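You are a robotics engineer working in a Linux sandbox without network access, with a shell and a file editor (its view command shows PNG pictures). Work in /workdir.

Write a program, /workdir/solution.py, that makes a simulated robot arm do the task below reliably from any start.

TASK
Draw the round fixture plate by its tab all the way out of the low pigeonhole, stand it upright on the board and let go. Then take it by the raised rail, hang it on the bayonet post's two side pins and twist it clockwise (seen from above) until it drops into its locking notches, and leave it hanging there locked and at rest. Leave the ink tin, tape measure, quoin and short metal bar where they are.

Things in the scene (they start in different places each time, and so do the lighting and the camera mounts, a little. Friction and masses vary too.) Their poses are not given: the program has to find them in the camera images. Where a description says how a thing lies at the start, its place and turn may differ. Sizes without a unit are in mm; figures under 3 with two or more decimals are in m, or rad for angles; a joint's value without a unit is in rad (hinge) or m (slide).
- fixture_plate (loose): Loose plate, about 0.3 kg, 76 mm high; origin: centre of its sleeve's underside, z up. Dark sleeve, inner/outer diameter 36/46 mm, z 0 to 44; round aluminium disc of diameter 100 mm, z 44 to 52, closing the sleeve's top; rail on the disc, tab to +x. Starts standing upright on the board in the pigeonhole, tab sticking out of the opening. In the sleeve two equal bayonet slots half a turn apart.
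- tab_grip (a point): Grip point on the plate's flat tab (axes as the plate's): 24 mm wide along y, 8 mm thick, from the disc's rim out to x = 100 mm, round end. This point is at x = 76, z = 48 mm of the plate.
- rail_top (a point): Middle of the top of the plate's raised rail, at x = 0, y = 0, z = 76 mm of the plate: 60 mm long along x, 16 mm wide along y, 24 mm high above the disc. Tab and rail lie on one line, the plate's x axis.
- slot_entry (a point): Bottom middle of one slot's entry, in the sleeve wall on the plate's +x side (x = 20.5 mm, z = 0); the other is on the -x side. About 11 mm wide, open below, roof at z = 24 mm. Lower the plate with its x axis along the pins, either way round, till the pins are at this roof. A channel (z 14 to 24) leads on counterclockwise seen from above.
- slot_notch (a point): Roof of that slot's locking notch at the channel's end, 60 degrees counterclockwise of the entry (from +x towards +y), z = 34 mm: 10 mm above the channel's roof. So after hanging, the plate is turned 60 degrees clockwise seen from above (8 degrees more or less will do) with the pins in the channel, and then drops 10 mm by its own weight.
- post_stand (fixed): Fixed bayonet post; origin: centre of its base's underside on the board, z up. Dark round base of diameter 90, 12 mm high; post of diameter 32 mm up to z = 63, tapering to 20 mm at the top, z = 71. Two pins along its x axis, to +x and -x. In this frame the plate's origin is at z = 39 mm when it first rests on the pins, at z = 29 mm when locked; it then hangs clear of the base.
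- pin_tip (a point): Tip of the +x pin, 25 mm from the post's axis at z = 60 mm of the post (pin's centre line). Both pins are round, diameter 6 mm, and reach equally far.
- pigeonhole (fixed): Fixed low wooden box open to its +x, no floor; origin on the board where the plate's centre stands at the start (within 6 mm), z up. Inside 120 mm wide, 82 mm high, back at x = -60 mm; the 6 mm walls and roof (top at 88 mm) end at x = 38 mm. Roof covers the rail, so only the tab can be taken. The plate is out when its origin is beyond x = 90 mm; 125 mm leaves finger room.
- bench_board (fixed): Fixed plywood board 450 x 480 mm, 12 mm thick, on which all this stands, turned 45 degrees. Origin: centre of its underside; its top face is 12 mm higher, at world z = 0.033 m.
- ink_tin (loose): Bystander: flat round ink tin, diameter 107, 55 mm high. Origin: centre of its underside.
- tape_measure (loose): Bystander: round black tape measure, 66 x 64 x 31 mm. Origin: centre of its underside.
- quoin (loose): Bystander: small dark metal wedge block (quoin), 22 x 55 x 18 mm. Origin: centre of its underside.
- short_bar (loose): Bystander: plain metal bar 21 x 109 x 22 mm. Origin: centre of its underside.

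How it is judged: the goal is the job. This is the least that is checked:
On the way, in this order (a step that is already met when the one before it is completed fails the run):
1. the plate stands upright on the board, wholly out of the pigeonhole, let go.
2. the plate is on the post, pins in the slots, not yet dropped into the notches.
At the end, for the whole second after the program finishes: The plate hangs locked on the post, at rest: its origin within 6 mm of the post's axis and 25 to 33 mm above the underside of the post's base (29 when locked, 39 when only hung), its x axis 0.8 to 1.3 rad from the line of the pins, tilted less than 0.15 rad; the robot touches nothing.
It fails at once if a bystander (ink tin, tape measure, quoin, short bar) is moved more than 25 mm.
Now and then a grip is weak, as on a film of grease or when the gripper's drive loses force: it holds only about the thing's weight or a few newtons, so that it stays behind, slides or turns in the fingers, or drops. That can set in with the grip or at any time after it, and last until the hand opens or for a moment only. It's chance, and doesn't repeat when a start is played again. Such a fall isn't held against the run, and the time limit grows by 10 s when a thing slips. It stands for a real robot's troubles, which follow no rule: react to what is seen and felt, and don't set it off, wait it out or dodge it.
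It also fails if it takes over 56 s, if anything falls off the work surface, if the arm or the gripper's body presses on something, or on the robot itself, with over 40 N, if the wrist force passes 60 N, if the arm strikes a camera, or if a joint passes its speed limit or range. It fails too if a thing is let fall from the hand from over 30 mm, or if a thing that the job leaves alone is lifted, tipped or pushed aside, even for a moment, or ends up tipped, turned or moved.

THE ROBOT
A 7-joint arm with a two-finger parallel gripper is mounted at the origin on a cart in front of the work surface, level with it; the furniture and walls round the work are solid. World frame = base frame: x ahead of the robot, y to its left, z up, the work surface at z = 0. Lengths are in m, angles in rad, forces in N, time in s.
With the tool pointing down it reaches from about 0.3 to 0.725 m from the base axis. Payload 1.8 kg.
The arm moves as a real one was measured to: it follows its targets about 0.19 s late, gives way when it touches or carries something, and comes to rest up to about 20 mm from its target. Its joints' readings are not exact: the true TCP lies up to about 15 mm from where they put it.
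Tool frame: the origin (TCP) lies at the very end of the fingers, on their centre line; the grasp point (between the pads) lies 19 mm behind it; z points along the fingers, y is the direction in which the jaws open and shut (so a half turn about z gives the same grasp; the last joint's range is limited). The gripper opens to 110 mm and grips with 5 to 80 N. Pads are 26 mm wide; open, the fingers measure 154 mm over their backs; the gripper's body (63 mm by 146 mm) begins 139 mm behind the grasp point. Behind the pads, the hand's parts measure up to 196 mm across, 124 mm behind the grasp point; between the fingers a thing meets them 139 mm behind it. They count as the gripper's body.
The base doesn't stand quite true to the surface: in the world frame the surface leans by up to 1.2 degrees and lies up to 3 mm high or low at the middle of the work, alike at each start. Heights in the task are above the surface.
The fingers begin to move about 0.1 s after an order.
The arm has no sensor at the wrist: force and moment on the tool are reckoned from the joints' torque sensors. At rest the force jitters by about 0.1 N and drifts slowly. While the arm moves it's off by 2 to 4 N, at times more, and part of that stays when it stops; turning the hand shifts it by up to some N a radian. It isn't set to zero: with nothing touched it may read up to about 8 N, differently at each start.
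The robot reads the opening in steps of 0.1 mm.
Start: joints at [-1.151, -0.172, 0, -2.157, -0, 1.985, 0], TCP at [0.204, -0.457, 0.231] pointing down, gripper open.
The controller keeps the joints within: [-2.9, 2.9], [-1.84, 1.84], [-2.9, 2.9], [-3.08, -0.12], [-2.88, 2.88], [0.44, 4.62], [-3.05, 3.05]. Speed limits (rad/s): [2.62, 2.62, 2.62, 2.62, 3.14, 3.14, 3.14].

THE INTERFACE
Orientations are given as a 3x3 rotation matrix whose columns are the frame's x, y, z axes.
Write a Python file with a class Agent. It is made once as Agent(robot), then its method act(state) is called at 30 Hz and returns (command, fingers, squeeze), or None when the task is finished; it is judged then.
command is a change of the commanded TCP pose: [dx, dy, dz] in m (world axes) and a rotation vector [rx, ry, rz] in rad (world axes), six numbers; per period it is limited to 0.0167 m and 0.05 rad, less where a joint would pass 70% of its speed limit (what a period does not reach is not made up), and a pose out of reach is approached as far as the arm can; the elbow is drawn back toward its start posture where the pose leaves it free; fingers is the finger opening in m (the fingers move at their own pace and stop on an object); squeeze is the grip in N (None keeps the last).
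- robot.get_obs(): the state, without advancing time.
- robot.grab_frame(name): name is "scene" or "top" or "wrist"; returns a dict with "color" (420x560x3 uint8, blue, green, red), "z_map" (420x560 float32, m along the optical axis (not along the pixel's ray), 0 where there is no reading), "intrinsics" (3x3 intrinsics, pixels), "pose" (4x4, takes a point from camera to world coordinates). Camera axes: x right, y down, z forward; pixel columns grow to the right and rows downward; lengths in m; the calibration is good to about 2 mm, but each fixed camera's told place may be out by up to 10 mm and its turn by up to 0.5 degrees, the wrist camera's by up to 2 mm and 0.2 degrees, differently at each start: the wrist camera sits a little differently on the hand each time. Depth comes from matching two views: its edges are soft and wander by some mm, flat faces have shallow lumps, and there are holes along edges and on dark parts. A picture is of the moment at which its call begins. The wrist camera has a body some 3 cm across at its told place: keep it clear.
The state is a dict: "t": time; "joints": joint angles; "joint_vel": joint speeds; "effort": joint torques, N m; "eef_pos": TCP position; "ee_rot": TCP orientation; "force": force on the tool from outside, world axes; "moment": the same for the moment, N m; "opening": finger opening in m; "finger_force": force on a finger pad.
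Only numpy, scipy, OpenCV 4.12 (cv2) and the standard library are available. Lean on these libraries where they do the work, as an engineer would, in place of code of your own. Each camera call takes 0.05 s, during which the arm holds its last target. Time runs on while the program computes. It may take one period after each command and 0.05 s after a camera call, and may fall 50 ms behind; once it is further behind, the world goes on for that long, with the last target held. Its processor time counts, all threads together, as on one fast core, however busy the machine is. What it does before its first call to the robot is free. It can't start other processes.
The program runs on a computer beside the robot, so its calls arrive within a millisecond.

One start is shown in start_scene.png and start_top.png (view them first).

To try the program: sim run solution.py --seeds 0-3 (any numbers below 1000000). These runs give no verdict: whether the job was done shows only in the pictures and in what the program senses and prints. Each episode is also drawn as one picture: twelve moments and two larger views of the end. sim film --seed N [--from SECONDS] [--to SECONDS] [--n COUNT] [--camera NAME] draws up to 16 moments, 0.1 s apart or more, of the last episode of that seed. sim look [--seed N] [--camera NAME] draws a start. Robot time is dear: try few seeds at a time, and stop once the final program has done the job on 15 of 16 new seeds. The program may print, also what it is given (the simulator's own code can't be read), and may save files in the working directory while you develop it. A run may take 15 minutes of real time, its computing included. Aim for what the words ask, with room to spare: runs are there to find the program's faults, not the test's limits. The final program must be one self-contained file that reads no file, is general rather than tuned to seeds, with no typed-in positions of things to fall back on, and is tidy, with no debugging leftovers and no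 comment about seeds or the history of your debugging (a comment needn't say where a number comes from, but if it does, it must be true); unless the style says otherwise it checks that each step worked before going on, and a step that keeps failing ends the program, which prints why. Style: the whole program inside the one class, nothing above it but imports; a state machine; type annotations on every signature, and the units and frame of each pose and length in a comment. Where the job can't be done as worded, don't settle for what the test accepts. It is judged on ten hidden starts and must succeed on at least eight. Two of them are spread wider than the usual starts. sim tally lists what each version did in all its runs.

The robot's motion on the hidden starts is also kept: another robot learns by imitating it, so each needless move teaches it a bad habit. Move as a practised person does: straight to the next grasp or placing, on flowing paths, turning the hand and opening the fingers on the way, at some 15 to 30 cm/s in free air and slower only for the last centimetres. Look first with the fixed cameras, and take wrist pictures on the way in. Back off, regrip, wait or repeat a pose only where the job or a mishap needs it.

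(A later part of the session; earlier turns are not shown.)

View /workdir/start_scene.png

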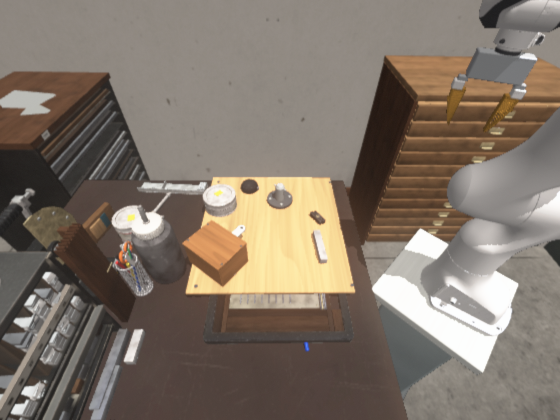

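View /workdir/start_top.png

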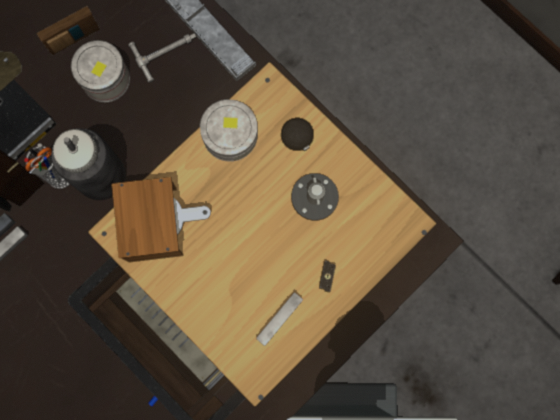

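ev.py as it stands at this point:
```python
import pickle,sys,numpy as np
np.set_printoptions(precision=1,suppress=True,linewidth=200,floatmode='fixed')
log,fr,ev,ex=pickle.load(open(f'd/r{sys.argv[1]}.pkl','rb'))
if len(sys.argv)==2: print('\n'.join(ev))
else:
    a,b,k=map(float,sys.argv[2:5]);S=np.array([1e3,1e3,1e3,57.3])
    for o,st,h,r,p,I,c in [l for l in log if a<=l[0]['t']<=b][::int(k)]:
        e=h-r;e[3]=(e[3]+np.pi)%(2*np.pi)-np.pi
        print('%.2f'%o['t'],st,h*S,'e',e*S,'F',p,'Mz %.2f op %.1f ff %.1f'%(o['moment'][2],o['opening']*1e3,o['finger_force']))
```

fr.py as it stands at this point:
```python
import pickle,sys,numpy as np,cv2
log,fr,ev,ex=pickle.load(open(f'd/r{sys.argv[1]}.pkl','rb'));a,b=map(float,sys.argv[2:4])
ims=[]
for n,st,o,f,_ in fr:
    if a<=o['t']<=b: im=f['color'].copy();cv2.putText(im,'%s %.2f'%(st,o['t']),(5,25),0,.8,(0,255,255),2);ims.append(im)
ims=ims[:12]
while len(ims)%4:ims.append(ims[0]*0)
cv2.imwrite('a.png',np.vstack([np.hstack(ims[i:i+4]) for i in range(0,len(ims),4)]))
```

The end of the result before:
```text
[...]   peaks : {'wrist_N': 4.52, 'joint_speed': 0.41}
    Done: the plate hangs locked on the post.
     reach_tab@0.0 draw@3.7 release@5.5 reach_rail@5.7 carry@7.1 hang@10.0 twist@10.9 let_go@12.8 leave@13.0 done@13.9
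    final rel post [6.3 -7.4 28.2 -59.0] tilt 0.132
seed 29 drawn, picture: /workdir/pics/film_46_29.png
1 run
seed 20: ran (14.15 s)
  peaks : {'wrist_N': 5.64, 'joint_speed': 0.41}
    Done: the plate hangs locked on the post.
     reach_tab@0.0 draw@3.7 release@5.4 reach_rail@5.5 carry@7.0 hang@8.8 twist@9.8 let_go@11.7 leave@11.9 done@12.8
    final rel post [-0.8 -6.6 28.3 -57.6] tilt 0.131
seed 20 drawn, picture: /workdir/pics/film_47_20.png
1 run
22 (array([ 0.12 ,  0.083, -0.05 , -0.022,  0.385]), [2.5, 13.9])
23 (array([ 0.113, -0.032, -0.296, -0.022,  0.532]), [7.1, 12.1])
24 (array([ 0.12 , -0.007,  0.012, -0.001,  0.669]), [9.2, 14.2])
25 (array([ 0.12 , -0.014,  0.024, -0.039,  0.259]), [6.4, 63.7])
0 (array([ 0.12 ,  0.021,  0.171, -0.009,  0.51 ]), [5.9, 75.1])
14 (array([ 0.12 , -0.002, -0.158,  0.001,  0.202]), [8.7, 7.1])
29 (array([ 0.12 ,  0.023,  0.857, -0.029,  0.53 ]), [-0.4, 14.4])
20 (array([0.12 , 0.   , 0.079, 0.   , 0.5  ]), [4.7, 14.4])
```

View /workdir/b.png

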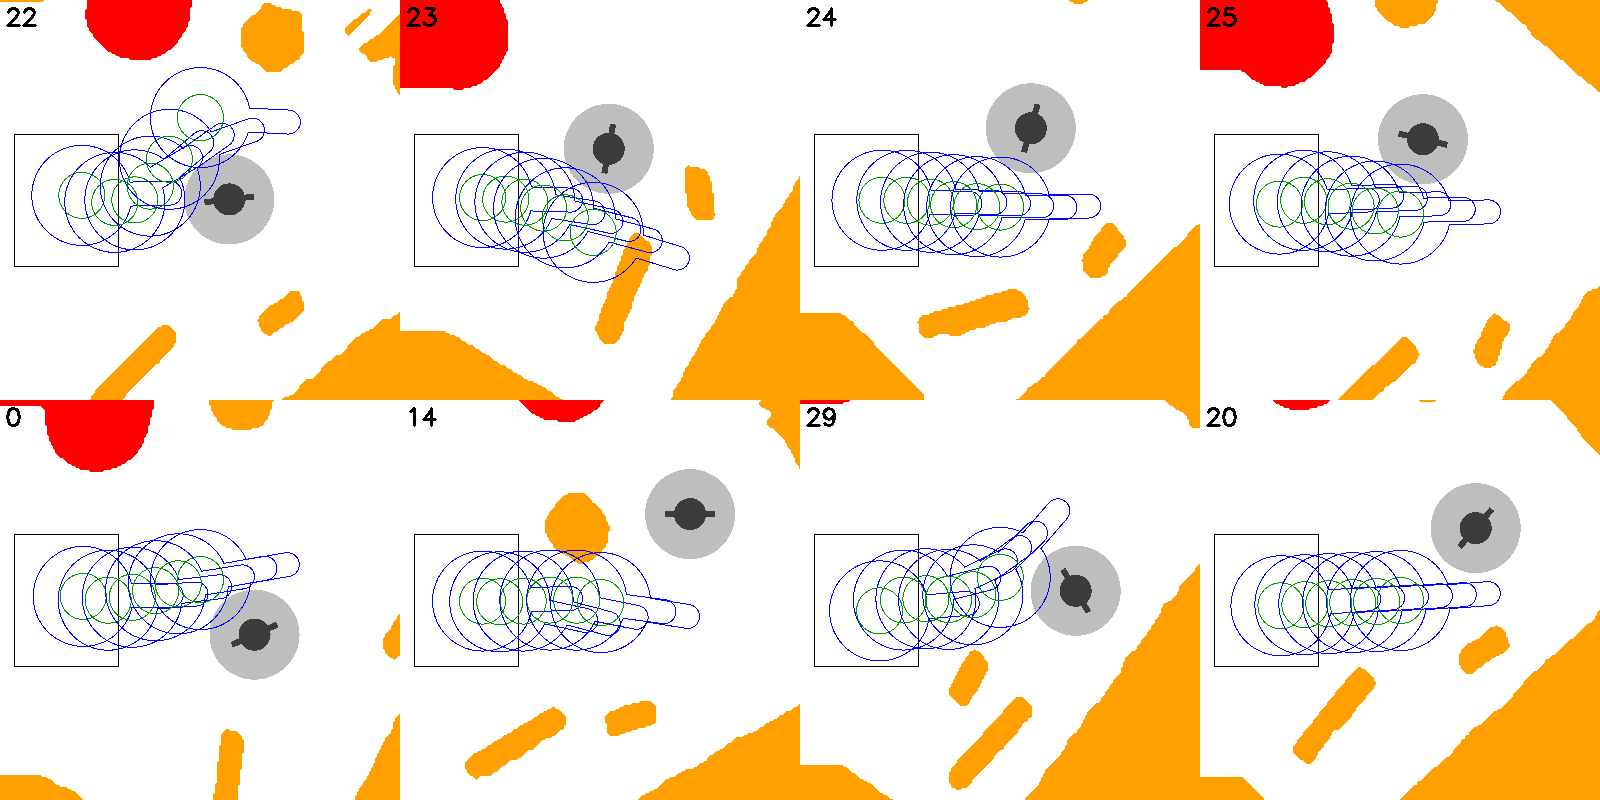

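```bash
cd /workdir; for s in 29 22 0 14 20 23; do echo == $s; python3 ev.py $s | grep -E "reach_tab box \[|draw (box|plate)|release plate"; done; python3 ev.py 29 | grep -E "carry|hang|twist|leave"; python3 ev.py 29 3.3 14 4; python3 fr.py 29 2.2 5.6; sim film --seed 29 --from 12.8 --to 15.2 --n 12 --camera wrist
```

View /workdir/a.png

```text
== 29
2.38 reach_tab box [442.7 272.9 0.0 -98.3] plate [441.2 271.6 0.0 -97.5]
2.70 reach_tab box [445.1 273.5 0.0 -97.7] plate [436.8 275.1 0.0 -98.0]
3.02 reach_tab box [444.3 274.0 0.0 -97.7] plate [436.4 275.2 0.0 -97.2]
3.33 reach_tab box [440.2 273.2 0.0 -97.8] plate [434.7 274.7 0.0 -96.4]
3.96 draw plate None tilt 0.000 guess [430.7 274.6 0.3 -92.9]
3.96 draw box [440.7 272.8 0.0 -97.6] plate [430.7 274.6 0.3 -92.9]
4.28 draw plate None tilt 0.000 guess [432.0 269.6 0.3 -92.2]
4.28 draw box [441.1 271.5 0.0 -97.6] plate [432.0 269.6 0.3 -92.2]
4.59 draw plate [441.8 251.4 0.0 -82.1] tilt 0.007 guess [438.3 248.0 -0.4 -82.3]
4.59 draw box [440.5 270.7 0.0 -97.6] plate [438.3 248.0 -0.4 -82.3]
4.91 draw plate [436.4 217.2 -0.1 -66.2] tilt 0.004 guess [434.0 212.9 -0.0 -64.8]
4.91 draw box [440.5 270.4 0.0 -97.7] plate [434.0 212.9 -0.0 -64.8]
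5.69 release plate [449.0 154.5 -0.1 -50.8] tilt 0.001 guess [447.2 152.3 -0.5 -49.1]
== 22
2.72 reach_tab box [481.3 295.5 0.0 -82.4] plate [482.7 291.2 0.0 -84.7]
3.03 reach_tab box [485.6 292.7 0.0 -82.0] plate [487.0 291.6 0.0 -81.0]
3.35 reach_tab box [483.0 292.7 0.0 -82.2] plate [486.3 291.6 0.0 -80.0]
4.11 draw plate None tilt 0.000 guess [487.1 290.3 -0.3 -80.9]
4.11 draw box [481.3 292.4 0.0 -82.3] plate [487.1 290.3 -0.3 -80.9]
4.42 draw plate None tilt 0.000 guess [487.7 286.9 0.0 -78.9]
4.42 draw box [482.6 291.4 0.0 -82.2] plate [487.7 286.9 0.0 -78.9]
4.74 draw plate [484.5 276.0 0.1 -62.5] tilt 0.003 guess [486.8 272.8 -0.5 -63.2]
4.74 draw box [482.6 290.7 0.0 -82.2] plate [486.8 272.8 -0.5 -63.2]
5.06 draw plate [482.9 251.0 0.0 -43.1] tilt 0.002 guess [485.9 248.6 -0.5 -45.3]
5.06 draw box [482.3 290.6 0.0 -82.1] plate [485.9 248.6 -0.5 -45.3]
5.38 draw plate [491.1 234.6 0.1 -41.1] tilt 0.003 guess [494.2 232.3 -0.1 -42.4]
5.38 draw box [482.4 290.2 0.0 -82.2] plate [494.2 232.3 -0.1 -42.4]
5.69 draw plate [508.4 222.1 0.1 -49.2] tilt 0.006 guess [511.2 220.1 0.0 -50.2]
5.69 draw box [482.1 290.5 0.0 -82.2] plate [511.2 220.1 0.0 -50.2]
6.01 draw plate [537.5 208.2 0.1 -63.7] tilt 0.002 guess [539.7 205.8 -0.3 -65.5]
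6.01 draw box None plate [539.7 205.8 -0.3 -65.5]
6.66 release plate [578.5 185.2 0.1 -83.3] tilt 0.004 guess [578.6 183.1 -0.2 -84.2]
== 0
2.75 reach_tab box [529.0 330.2 0.0 -107.6] plate [532.1 326.2 0.0 -111.0]
3.07 reach_tab box [535.5 326.5 0.0 -108.0] plate [533.0 322.6 0.0 -106.4]
3.38 reach_tab box [533.7 326.6 0.0 -107.8] plate [534.5 322.2 0.0 -106.9]
3.70 reach_tab box [531.0 327.5 0.0 -107.7] plate [534.3 321.9 0.0 -106.5]
4.25 draw plate None tilt 0.000 guess [534.4 322.7 -0.5 -107.0]
4.25 draw box [531.6 327.2 0.0 -107.7] plate [534.4 322.7 -0.5 -107.0]
4.57 draw plate None tilt 0.000 guess [534.6 319.8 -0.3 -106.9]
4.57 draw box [532.1 325.9 0.0 -107.7] plate [534.6 319.8 -0.3 -106.9]
4.88 draw plate [522.0 295.6 0.0 -102.7] tilt 0.001 guess [521.9 294.8 -0.6 -103.3]
4.88 draw box [531.1 326.6 0.0 -107.6] plate [521.9 294.8 -0.6 -103.3]
5.20 draw plate [518.0 251.1 0.1 -98.2] tilt 0.004 guess [518.0 250.4 -0.7 -98.9]
5.20 draw box [530.1 325.5 0.0 -107.8] plate [518.0 250.4 -0.7 -98.9]
5.88 release plate [514.7 205.8 -0.0 -97.0] tilt 0.000 guess [515.6 207.0 -0.8 -98.2]
== 14
2.75 reach_tab box [437.6 304.7 0.0 -74.0] plate [438.1 302.3 0.0 -73.6]
3.07 reach_tab box [441.1 306.3 0.0 -74.1] plate [439.0 300.8 0.0 -73.3]
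3.38 reach_tab box [437.8 304.3 0.0 -74.1] plate [439.0 300.9 0.0 -73.3]
4.12 draw plate None tilt 0.000 guess [437.6 300.4 -0.1 -72.4]
4.12 draw box [437.2 303.9 0.0 -73.7] plate [437.6 300.4 -0.1 -72.4]
4.44 draw plate None tilt 0.000 guess [439.7 297.0 0.1 -74.5]
4.44 draw box [437.9 302.1 0.0 -74.1] plate [439.7 297.0 0.1 -74.5]
4.76 draw plate [444.3 280.8 0.0 -86.4] tilt 0.003 guess [443.5 278.7 0.1 -87.0]
4.76 draw box [437.1 302.4 0.0 -74.0] plate [443.5 278.7 0.1 -87.0]
5.08 draw plate [456.7 240.7 0.1 -85.1] tilt 0.007 guess [455.9 238.9 -0.1 -85.4]
5.08 draw box [436.6 300.8 0.0 -73.9] plate [455.9 238.9 -0.1 -85.4]
5.79 release plate [470.1 188.3 0.0 -82.8] tilt 0.002 guess [469.3 187.9 -0.8 -82.7]
== 20
2.45 reach_tab box [427.4 256.9 0.0 -87.6] plate [428.2 257.6 0.0 -88.6]
2.77 reach_tab box [432.3 261.6 0.0 -87.4] plate [425.2 257.9 0.0 -85.0]
3.08 reach_tab box [429.6 260.1 0.0 -87.3] plate [424.8 257.4 0.0 -84.6]
3.40 reach_tab box [427.4 259.0 0.0 -87.3] plate [422.1 257.1 0.0 -82.4]
3.92 draw plate None tilt 0.000 guess [423.1 256.8 0.4 -83.0]
3.92 draw box [427.9 258.4 0.0 -87.5] plate [423.1 256.8 0.4 -83.0]
4.23 draw plate None tilt 0.000 guess [423.8 253.8 0.2 -83.0]
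4.23 draw box [428.3 257.5 0.0 -87.5] plate [423.8 253.8 0.2 -83.0]
4.55 draw plate [426.5 228.2 0.0 -82.5] tilt 0.004 guess [425.4 225.9 0.0 -83.0]
4.55 draw box [427.1 257.2 0.0 -87.4] plate [425.4 225.9 0.0 -83.0]
4.87 draw plate [430.1 186.8 -0.0 -83.2] tilt 0.001 guess [429.0 184.7 -0.3 -82.9]
4.87 draw box [426.3 256.7 0.0 -87.3] plate [429.0 184.7 -0.3 -82.9]
5.55 release plate [434.9 140.4 -0.0 -83.4] tilt 0.000 guess [433.7 140.0 -0.4 -83.0]
== 23
2.72 reach_tab box [443.3 303.1 0.0 -103.9] plate [446.9 301.2 0.0 -103.9]
3.03 reach_tab box [450.8 303.8 0.0 -104.2] plate [450.1 299.5 0.0 -105.7]
3.35 reach_tab box [446.7 303.3 0.0 -103.8] plate [449.4 299.6 0.0 -105.5]
4.05 draw plate None tilt 0.000 guess [448.8 298.6 0.0 -105.6]
4.05 draw box [445.7 303.0 0.0 -104.1] plate [448.8 298.6 0.0 -105.6]
4.37 draw plate None tilt 0.000 guess [450.1 294.6 0.2 -106.7]
4.37 draw box [446.8 301.0 0.0 -103.8] plate [450.1 294.6 0.2 -106.7]
4.68 draw plate [441.9 274.0 -0.0 -112.4] tilt 0.005 guess [441.5 271.4 0.4 -114.0]
4.68 draw box [445.7 301.8 0.0 -103.9] plate [441.5 271.4 0.4 -114.0]
5.00 draw plate [425.2 241.1 -0.1 -117.1] tilt 0.003 guess [424.7 239.0 0.3 -118.1]
5.00 draw box [445.7 301.7 0.0 -103.9] plate [424.7 239.0 0.3 -118.1]
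5.68 release plate [390.0 201.5 -0.1 -119.6] tilt 0.001 guess [391.0 201.0 0.3 -120.7]
7.17 carry ENTER hand [448.8 155.4 55.2 129.3] grip [-0.4 -1.0 55.2 -180.0]
7.44 carry plate [450.8 155.6 2.8 -51.1] tilt 0.009 guess [450.7 155.6 2.8 -50.9]
7.76 carry plate [451.9 156.7 51.5 -50.7] tilt 0.012 guess [451.8 156.6 51.5 -50.9]
8.07 carry plate [448.6 153.0 83.6 -56.6] tilt 0.010 guess [448.6 152.9 83.6 -56.7]
8.39 carry plate [444.4 138.6 82.3 -73.1] tilt 0.010 guess [444.3 138.7 82.3 -73.3]
8.39 carry post [425.3 75.5 0.0 203.0] hand [443.2 138.8 137.6 106.7] board [10.2 -7.8 22.1 33.4 -1.1]
8.71 carry plate [434.0 122.1 83.4 -92.2] tilt 0.010 guess [433.7 122.0 83.4 -91.9]
8.71 carry post None hand [432.7 122.6 138.6 88.1] board [15.6 -6.1 22.5 32.9 -2. ]
9.03 carry plate [434.4 109.4 83.2 -110.4] tilt 0.013 guess [434.5 109.4 83.2 -110.6]
9.03 carry post None hand [433.4 110.3 138.4 69.4] board [15.6 -6.1 22.5 32.5 -2.5]
9.34 carry plate [428.2 94.5 84.0 -129.5] tilt 0.017 guess [428.2 94.5 84.0 -129.2]
9.34 carry post None hand [427.5 95.7 139.2 50.8] board [15.6 -6.1 22.9 31.4 -3.4]
9.66 carry plate [423.4 80.4 83.6 -147.5] tilt 0.017 guess [423.4 80.4 83.6 -147.3]
9.66 carry post None hand [423.1 81.8 138.8 32.7] board [15.6 -6.1 23.  30.7 -4. ]
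9.97 hang plate [421.3 73.7 83.2 -156.9] tilt 0.017 guess [421.2 73.6 83.2 -156.4]
9.97 hang post None hand [421.2 74.9 138.5 23.6] board [15.6 -6.1 23.  30.5 -4.4]
10.03 hang ENTER hand [421.2 74.9 138.5 23.3] grip [-0.4 -1.2 55.3 -180.0]
10.89 twist ENTER hand [414.9 74.6 101.6 23.0] grip [-0.4 -1.2 55.3 -180.0]
12.99 leave ENTER hand [413.2 75.6 83.5 -36.7] grip [-0.4 -1.2 55.3 -180.0]
13.89 leave plate [411.2 78.1 28.2 -216.0] tilt 0.132 guess [413.4 74.5 29.0 -216.7]
3.30 reach_tab [424.3 197.2  72.6  82.9] e [ 0.6 -0.5 -0.9  0.1] F [-8.1 -3.0 -0.7] Mz 0.84 op 46.0 ff 0.0
3.48 reach_tab [426.1 195.2  50.6  83.1] e [-0.1 -1.9 -0.8 -0.1] F [-7.2 -3.8 -1.6] Mz 0.75 op 46.0 ff 0.0
3.62 reach_tab [427.3 197.8  41.5  84.4] e [-0.1  0.2  0.0  0.1] F [-8.9 -3.2  1.3] Mz 0.93 op 46.0 ff 0.0
3.83 draw [427.5 197.0  37.2  86.7] e [ 0.0 -0.6  0.1 -0.4] F [ 0.6 -0.9  0.6] Mz 0.87 op 45.5 ff 0.0
4.01 draw [427.2 197.7  37.4  87.1] e [-0.4  0.8  0.3  0.0] F [ 1.4 -0.2  0.2] Mz 0.81 op 21.0 ff 59.5
4.14 draw [427.6 197.0  37.5  87.0] e [-0.1  0.1  0.3 -0.1] F [ 1.3  0.2 -0.1] Mz 0.78 op 21.0 ff 59.5
4.33 draw [430.9 191.9  37.3  88.5] e [-0.4 -1.4  0.0  0.1] F [-0.6  1.1  1.0] Mz 0.89 op 21.0 ff 59.5
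4.46 draw [438.9 184.2  37.1  91.8] e [ 0.2 -0.7 -0.0  0.2] F [ 0.6  1.2 -1.0] Mz 0.84 op 21.0 ff 59.5
4.64 draw [452.8 168.7  37.2 100.4] e [ 0.0  1.0 -0.5  0.2] F [ 1.5 -0.6 -0.9] Mz 0.81 op 21.0 ff 59.5
4.78 draw [460.1 155.7  36.8 107.2] e [-0.6  1.0 -0.8 -0.6] F [ 2.3 -1.3  0.3] Mz 0.73 op 21.0 ff 59.6
4.96 draw [469.3 141.1  37.5 117.9] e [-0.6  1.5 -0.6 -0.1] F [ 2.1 -2.0 -1.3] Mz 0.81 op 21.0 ff 59.6
5.09 draw [476.1 128.3  36.9 123.9] e [-0.3  1.5 -0.8 -0.3] F [ 1.5 -1.4 -1.1] Mz 0.79 op 21.0 ff 59.6
5.22 draw [483.9 113.9  37.1 128.3] e [-0.8  0.7 -0.5 -0.3] F [ 3.7 -1.4 -2.0] Mz 0.64 op 21.0 ff 59.5
5.36 draw [492.0 102.0  36.5 130.3] e [-0.3  0.9 -0.8 -0.3] F [ 2.8 -2.8 -0.2] Mz 0.76 op 21.0 ff 59.5
5.49 draw [497.0  94.9  36.5 131.0] e [ 0.1  0.6 -0.5 -0.3] F [ 3.8 -3.1 -1.5] Mz 0.71 op 21.0 ff 59.6
5.62 release [497.5  93.3  36.5 131.1] e [-0.5  0.5 -0.5 -0.2] F [ 0.3  0.0 -0.2] Mz 0.75 op 21.0 ff 59.6
5.81 reach_rail [497.8  93.2  37.9 131.1] e [-0.1  0.6 -0.2 -0.2] F [-0.5  0.2  0.2] Mz 0.78 op 45.0 ff 0.0
5.94 reach_rail [497.4  92.3  38.7 131.3] e [-0.5 -0.4  0.1  0.0] F [0.1 0.9 0.1] Mz 0.69 op 45.9 ff 0.0
6.08 reach_rail [497.9  92.1  44.3 131.3] e [-0.0 -0.6  0.5  0.0] F [-0.4  0.8  0.7] Mz 0.72 op 46.0 ff 0.0
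6.21 reach_rail [497.1  93.3  55.2 131.4] e [-0.1 -0.5  0.4  0.1] F [ 0.3 -1.4  0.9] Mz 0.78 op 46.0 ff 0.0
6.34 reach_rail [490.5 101.7  65.5 131.0] e [-0.4 -0.1  0.7 -0.0] F [-0.3 -0.5  2.3] Mz 0.79 op 46.0 ff 0.0
6.53 reach_rail [471.5 125.9  67.8 130.3] e [-0.2 -0.0  0.9  0.1] F [-1.3 -0.6  1.5] Mz 0.89 op 46.0 ff 0.0
6.66 reach_rail [458.0 142.0  64.4 129.8] e [ 0.3 -1.6  0.7  0.2] F [-0.5  0.0  1.1] Mz 0.80 op 46.0 ff 0.0
6.79 reach_rail [450.5 152.8  59.0 129.5] e [ 0.2 -0.8  0.4  0.2] F [-0.8  0.5  1.4] Mz 0.81 op 46.0 ff 0.0
6.92 reach_rail [448.2 155.4  56.4 129.5] e [-0.7 -0.8  0.4  0.2] F [-0.7 -0.2  0.9] Mz 0.85 op 46.0 ff 0.0
7.06 reach_rail [448.3 154.9  56.4 129.3] e [-0.6 -1.4  0.5  0.1] F [-0.8 -0.5  1.0] Mz 0.85 op 31.8 ff 0.0
7.24 carry [448.8 155.3  55.2 129.3] e [-0.2 -1.2  0.4  0.1] F [-0.5 -1.0  4.9] Mz 0.93 op 13.6 ff 60.0
7.38 carry [449.2 155.4  55.8 129.2] e [ 0.2 -1.0  0.5 -0.1] F [ 0.7 -0.9 -0.4] Mz 0.86 op 13.6 ff 60.0
7.56 carry [449.8 155.2  70.4 129.1] e [ 0.8 -1.2  0.6 -0.1] F [ 0.5 -1.6 -0.7] Mz 0.88 op 13.6 ff 60.0
7.69 carry [451.1 156.4  94.1 129.1] e [ 2.1  0.1  0.6 -0.1] F [ 0.8 -0.5  0.3] Mz 0.84 op 13.6 ff 60.0
7.88 carry [449.7 155.1 126.2 128.3] e [ 0.9 -0.6  0.8 -0.3] F [1.0 0.3 1.7] Mz 0.75 op 13.6 ff 60.0
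8.01 carry [448.6 153.6 137.6 125.6] e [ 0.5 -0.0  1.2 -0.4] F [0.1 1.2 2.4] Mz 0.80 op 13.6 ff 60.0
8.19 carry [445.9 149.8 138.4 118.0] e [-0.1  2.2  0.4 -0.3] F [ 0.6  2.6 -0.6] Mz 0.67 op 13.6 ff 60.0
8.32 carry [444.0 142.8 137.4 111.0] e [ 0.1  1.0 -0.7  0.3] F [ 0.5  1.2 -0.2] Mz 0.77 op 13.6 ff 60.0
8.51 carry [436.3 131.3 138.3  99.9] e [ 0.8 -0.6 -0.0 -0.0] F [-0.5  1.2 -0.8] Mz 0.81 op 13.6 ff 60.0
8.64 carry [433.8 125.7 138.6  92.4] e [ 0.4 -0.3  0.3  0.3] F [-1.5  3.4 -0.5] Mz 0.86 op 13.6 ff 60.0
8.82 carry [433.2 117.2 138.5  81.3] e [ 0.9 -1.1  0.0 -0.1] F [-1.2  3.4  0.9] Mz 0.78 op 13.6 ff 60.0
8.96 carry [434.2 112.5 138.3  73.7] e [ 1.4 -0.6 -0.0  0.2] F [-0.2  2.3  0.3] Mz 0.74 op 13.6 ff 60.0
9.14 carry [430.9 104.7 138.4  62.7] e [ 0.3 -0.5 -0.1 -0.1] F [-0.8  4.3 -0.1] Mz 0.69 op 13.6 ff 60.0
9.28 carry [428.8  98.2 139.0  55.1] e [ 0.3 -1.0  0.5  0.2] F [-0.7  6.1  0.3] Mz 0.74 op 13.6 ff 60.0
9.46 carry [425.3  90.8 138.7  44.0] e [-0.2 -0.1  0.2 -0.1] F [-0.5  5.7  1.2] Mz 0.60 op 13.6 ff 60.0
9.59 carry [423.8  84.3 138.5  36.5] e [ 0.5 -0.6  0.1  0.2] F [0.3 5.9 0.6] Mz 0.54 op 13.6 ff 60.0
9.78 carry [421.9  78.4 138.7  27.7] e [0.9 0.1 0.2 0.1] F [0.9 7.5 0.1] Mz 0.53 op 13.6 ff 60.0
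9.91 carry [421.2  75.5 138.4  24.4] e [ 1.0 -0.2 -0.1  0.3] F [ 1.1  7.2 -0.0] Mz 0.48 op 13.6 ff 60.0
10.09 hang [421.2  74.9 138.5  23.2] e [1.4 0.2 0.0 0.2] F [-0.1  0.8  0.2] Mz 0.47 op 13.6 ff 60.0
10.22 hang [421.0  74.9 138.3  23.2] e [1.2 0.1 0.1 0.2] F [0.1 0.9 0.8] Mz 0.48 op 13.6 ff 60.0
10.36 hang [419.1  74.5 136.1  23.2] e [-0.7 -0.4 -0.1  0.2] F [ 0.4 -0.1  1.9] Mz 0.37 op 13.6 ff 60.0
10.49 hang [419.2  74.4 130.3  23.1] e [-0.6 -0.6 -0.3  0.1] F [ 0.7 -0.5  1.8] Mz 0.34 op 13.6 ff 60.0
10.62 hang [418.7  74.5 120.9  23.0] e [-1.0 -0.5 -0.6  0.0] F [-2.6 -0.1  2.8] Mz 0.42 op 13.6 ff 60.0
10.76 hang [415.4  74.3 110.8  23.0] e [-4.4 -0.8 -0.4 -0.0] F [-2.1 -0.4  1.5] Mz 0.48 op 13.6 ff 60.0
10.89 twist [414.9  74.6 101.6  23.0] e [-4.9 -0.4 -0.9  0.0] F [0.0 0.0 0.0] Mz 0.48 op 13.6 ff 60.0
11.03 twist [414.8  74.8  96.7  22.9] e [-5.0 -0.3 -0.4 -0.1] F [ 0.2 -1.0  1.0] Mz 0.39 op 13.6 ff 60.0
11.16 twist [414.6  74.9  95.7  22.4] e [-5.1 -0.1  0.4 -0.4] F [ 0.6 -1.2  1.9] Mz 0.36 op 13.6 ff 60.0
11.29 twist [414.6  75.0  95.7  20.2] e [-5.2 -0.0  0.5 -0.8] F [ 1.7 -1.8  0.5] Mz 0.28 op 13.6 ff 60.0
11.43 twist [414.6  75.0  95.7  15.0] e [-5.2 -0.1  0.5 -0.9] F [1.2 0.3 1.2] Mz 0.42 op 13.6 ff 60.0
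11.56 twist [414.6  75.1  95.7   7.1] e [-5.1  0.1  0.5 -0.8] F [ 1.4 -0.0  1.0] Mz 0.32 op 13.6 ff 60.0
11.69 twist [414.5  75.6  95.6  -2.1] e [-5.3  0.6  0.4 -0.5] F [2.1 1.0 1.6] Mz 0.30 op 13.6 ff 60.0
11.82 twist [414.4  75.5  95.4 -11.6] e [-5.4  0.5  0.2 -0.2] F [2.7 1.6 0.6] Mz 0.24 op 13.6 ff 60.0
11.96 twist [414.3  75.7  95.2 -21.0] e [-5.5  0.7 -0.1 -0.0] F [4.2 1.6 1.3] Mz 0.19 op 13.6 ff 60.0
12.09 twist [414.2  75.6  95.0 -29.0] e [-5.5  0.6 -0.3  0.3] F [4.9 1.8 0.8] Mz 0.16 op 13.6 ff 60.0
12.22 twist [414.5  75.4  95.0 -34.0] e [-5.2  0.4 -0.2  0.5] F [ 0.2 -0.7  0.4] Mz 0.11 op 13.6 ff 60.0
12.36 twist [414.8  75.4  95.2 -36.2] e [-5.0  0.4 -0.1  0.6] F [-0.7 -1.2 -0.3] Mz 0.03 op 13.6 ff 60.0
12.49 twist [414.8  75.2  93.9 -36.6] e [-5.0  0.2 -0.1  0.4] F [-1.4 -0.5  1.0] Mz 0.10 op 13.6 ff 60.0
12.62 twist [414.6  75.1  88.6 -36.6] e [-5.2  0.1 -0.2  0.4] F [-2.0 -0.3  0.4] Mz 0.05 op 13.6 ff 60.0
12.76 twist [414.5  75.2  84.6 -36.7] e [-5.2  0.2 -0.2  0.3] F [-0.3 -1.4  0.6] Mz 0.01 op 13.6 ff 60.0
12.89 let_go [414.3  75.1  84.2 -36.8] e [-0.1 -0.1 -0.1 -0.0] F [ 0.5 -0.1  1.6] Mz 0.04 op 13.6 ff 60.0
13.03 leave [413.1  75.7  83.5 -36.7] e [-1.3  0.5 -0.8  0.0] F [ 0.1 -0.2 -0.0] Mz -0.00 op 41.5 ff 0.0
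13.16 leave [413.2  75.8  83.7 -36.8] e [-1.2  0.6 -0.6 -0.0] F [ 0.7 -0.5  0.2] Mz 0.00 op 45.7 ff 0.0
13.29 leave [413.9  75.5  86.3 -36.8] e [-0.5  0.3 -0.1 -0.1] F [ 1.4  0.1 -1.2] Mz 0.08 op 46.0 ff 0.0
13.43 leave [413.1  75.7  97.9 -36.7] e [-1.3  0.5  0.6 -0.0] F [ 0.9  0.9 -2.4] Mz 0.14 op 46.0 ff 0.0
13.56 leave [413.8  76.0 115.9 -36.7] e [-0.6  0.8  0.9 -0.0] F [-0.3  0.6 -0.8] Mz 0.04 op 46.0 ff 0.0
13.69 leave [413.7  75.1 129.9 -36.7] e [-0.7 -0.1  0.3  0.0] F [0.0 0.7 0.5] Mz 0.08 op 46.0 ff 0.0
13.82 leave [413.9  75.5 134.7 -36.6] e [-0.6  0.3 -0.1  0.1] F [-0.6  0.5 -1.0] Mz 0.03 op 46.0 ff 0.0
picture: /workdir/pics/part_0_29.png
```

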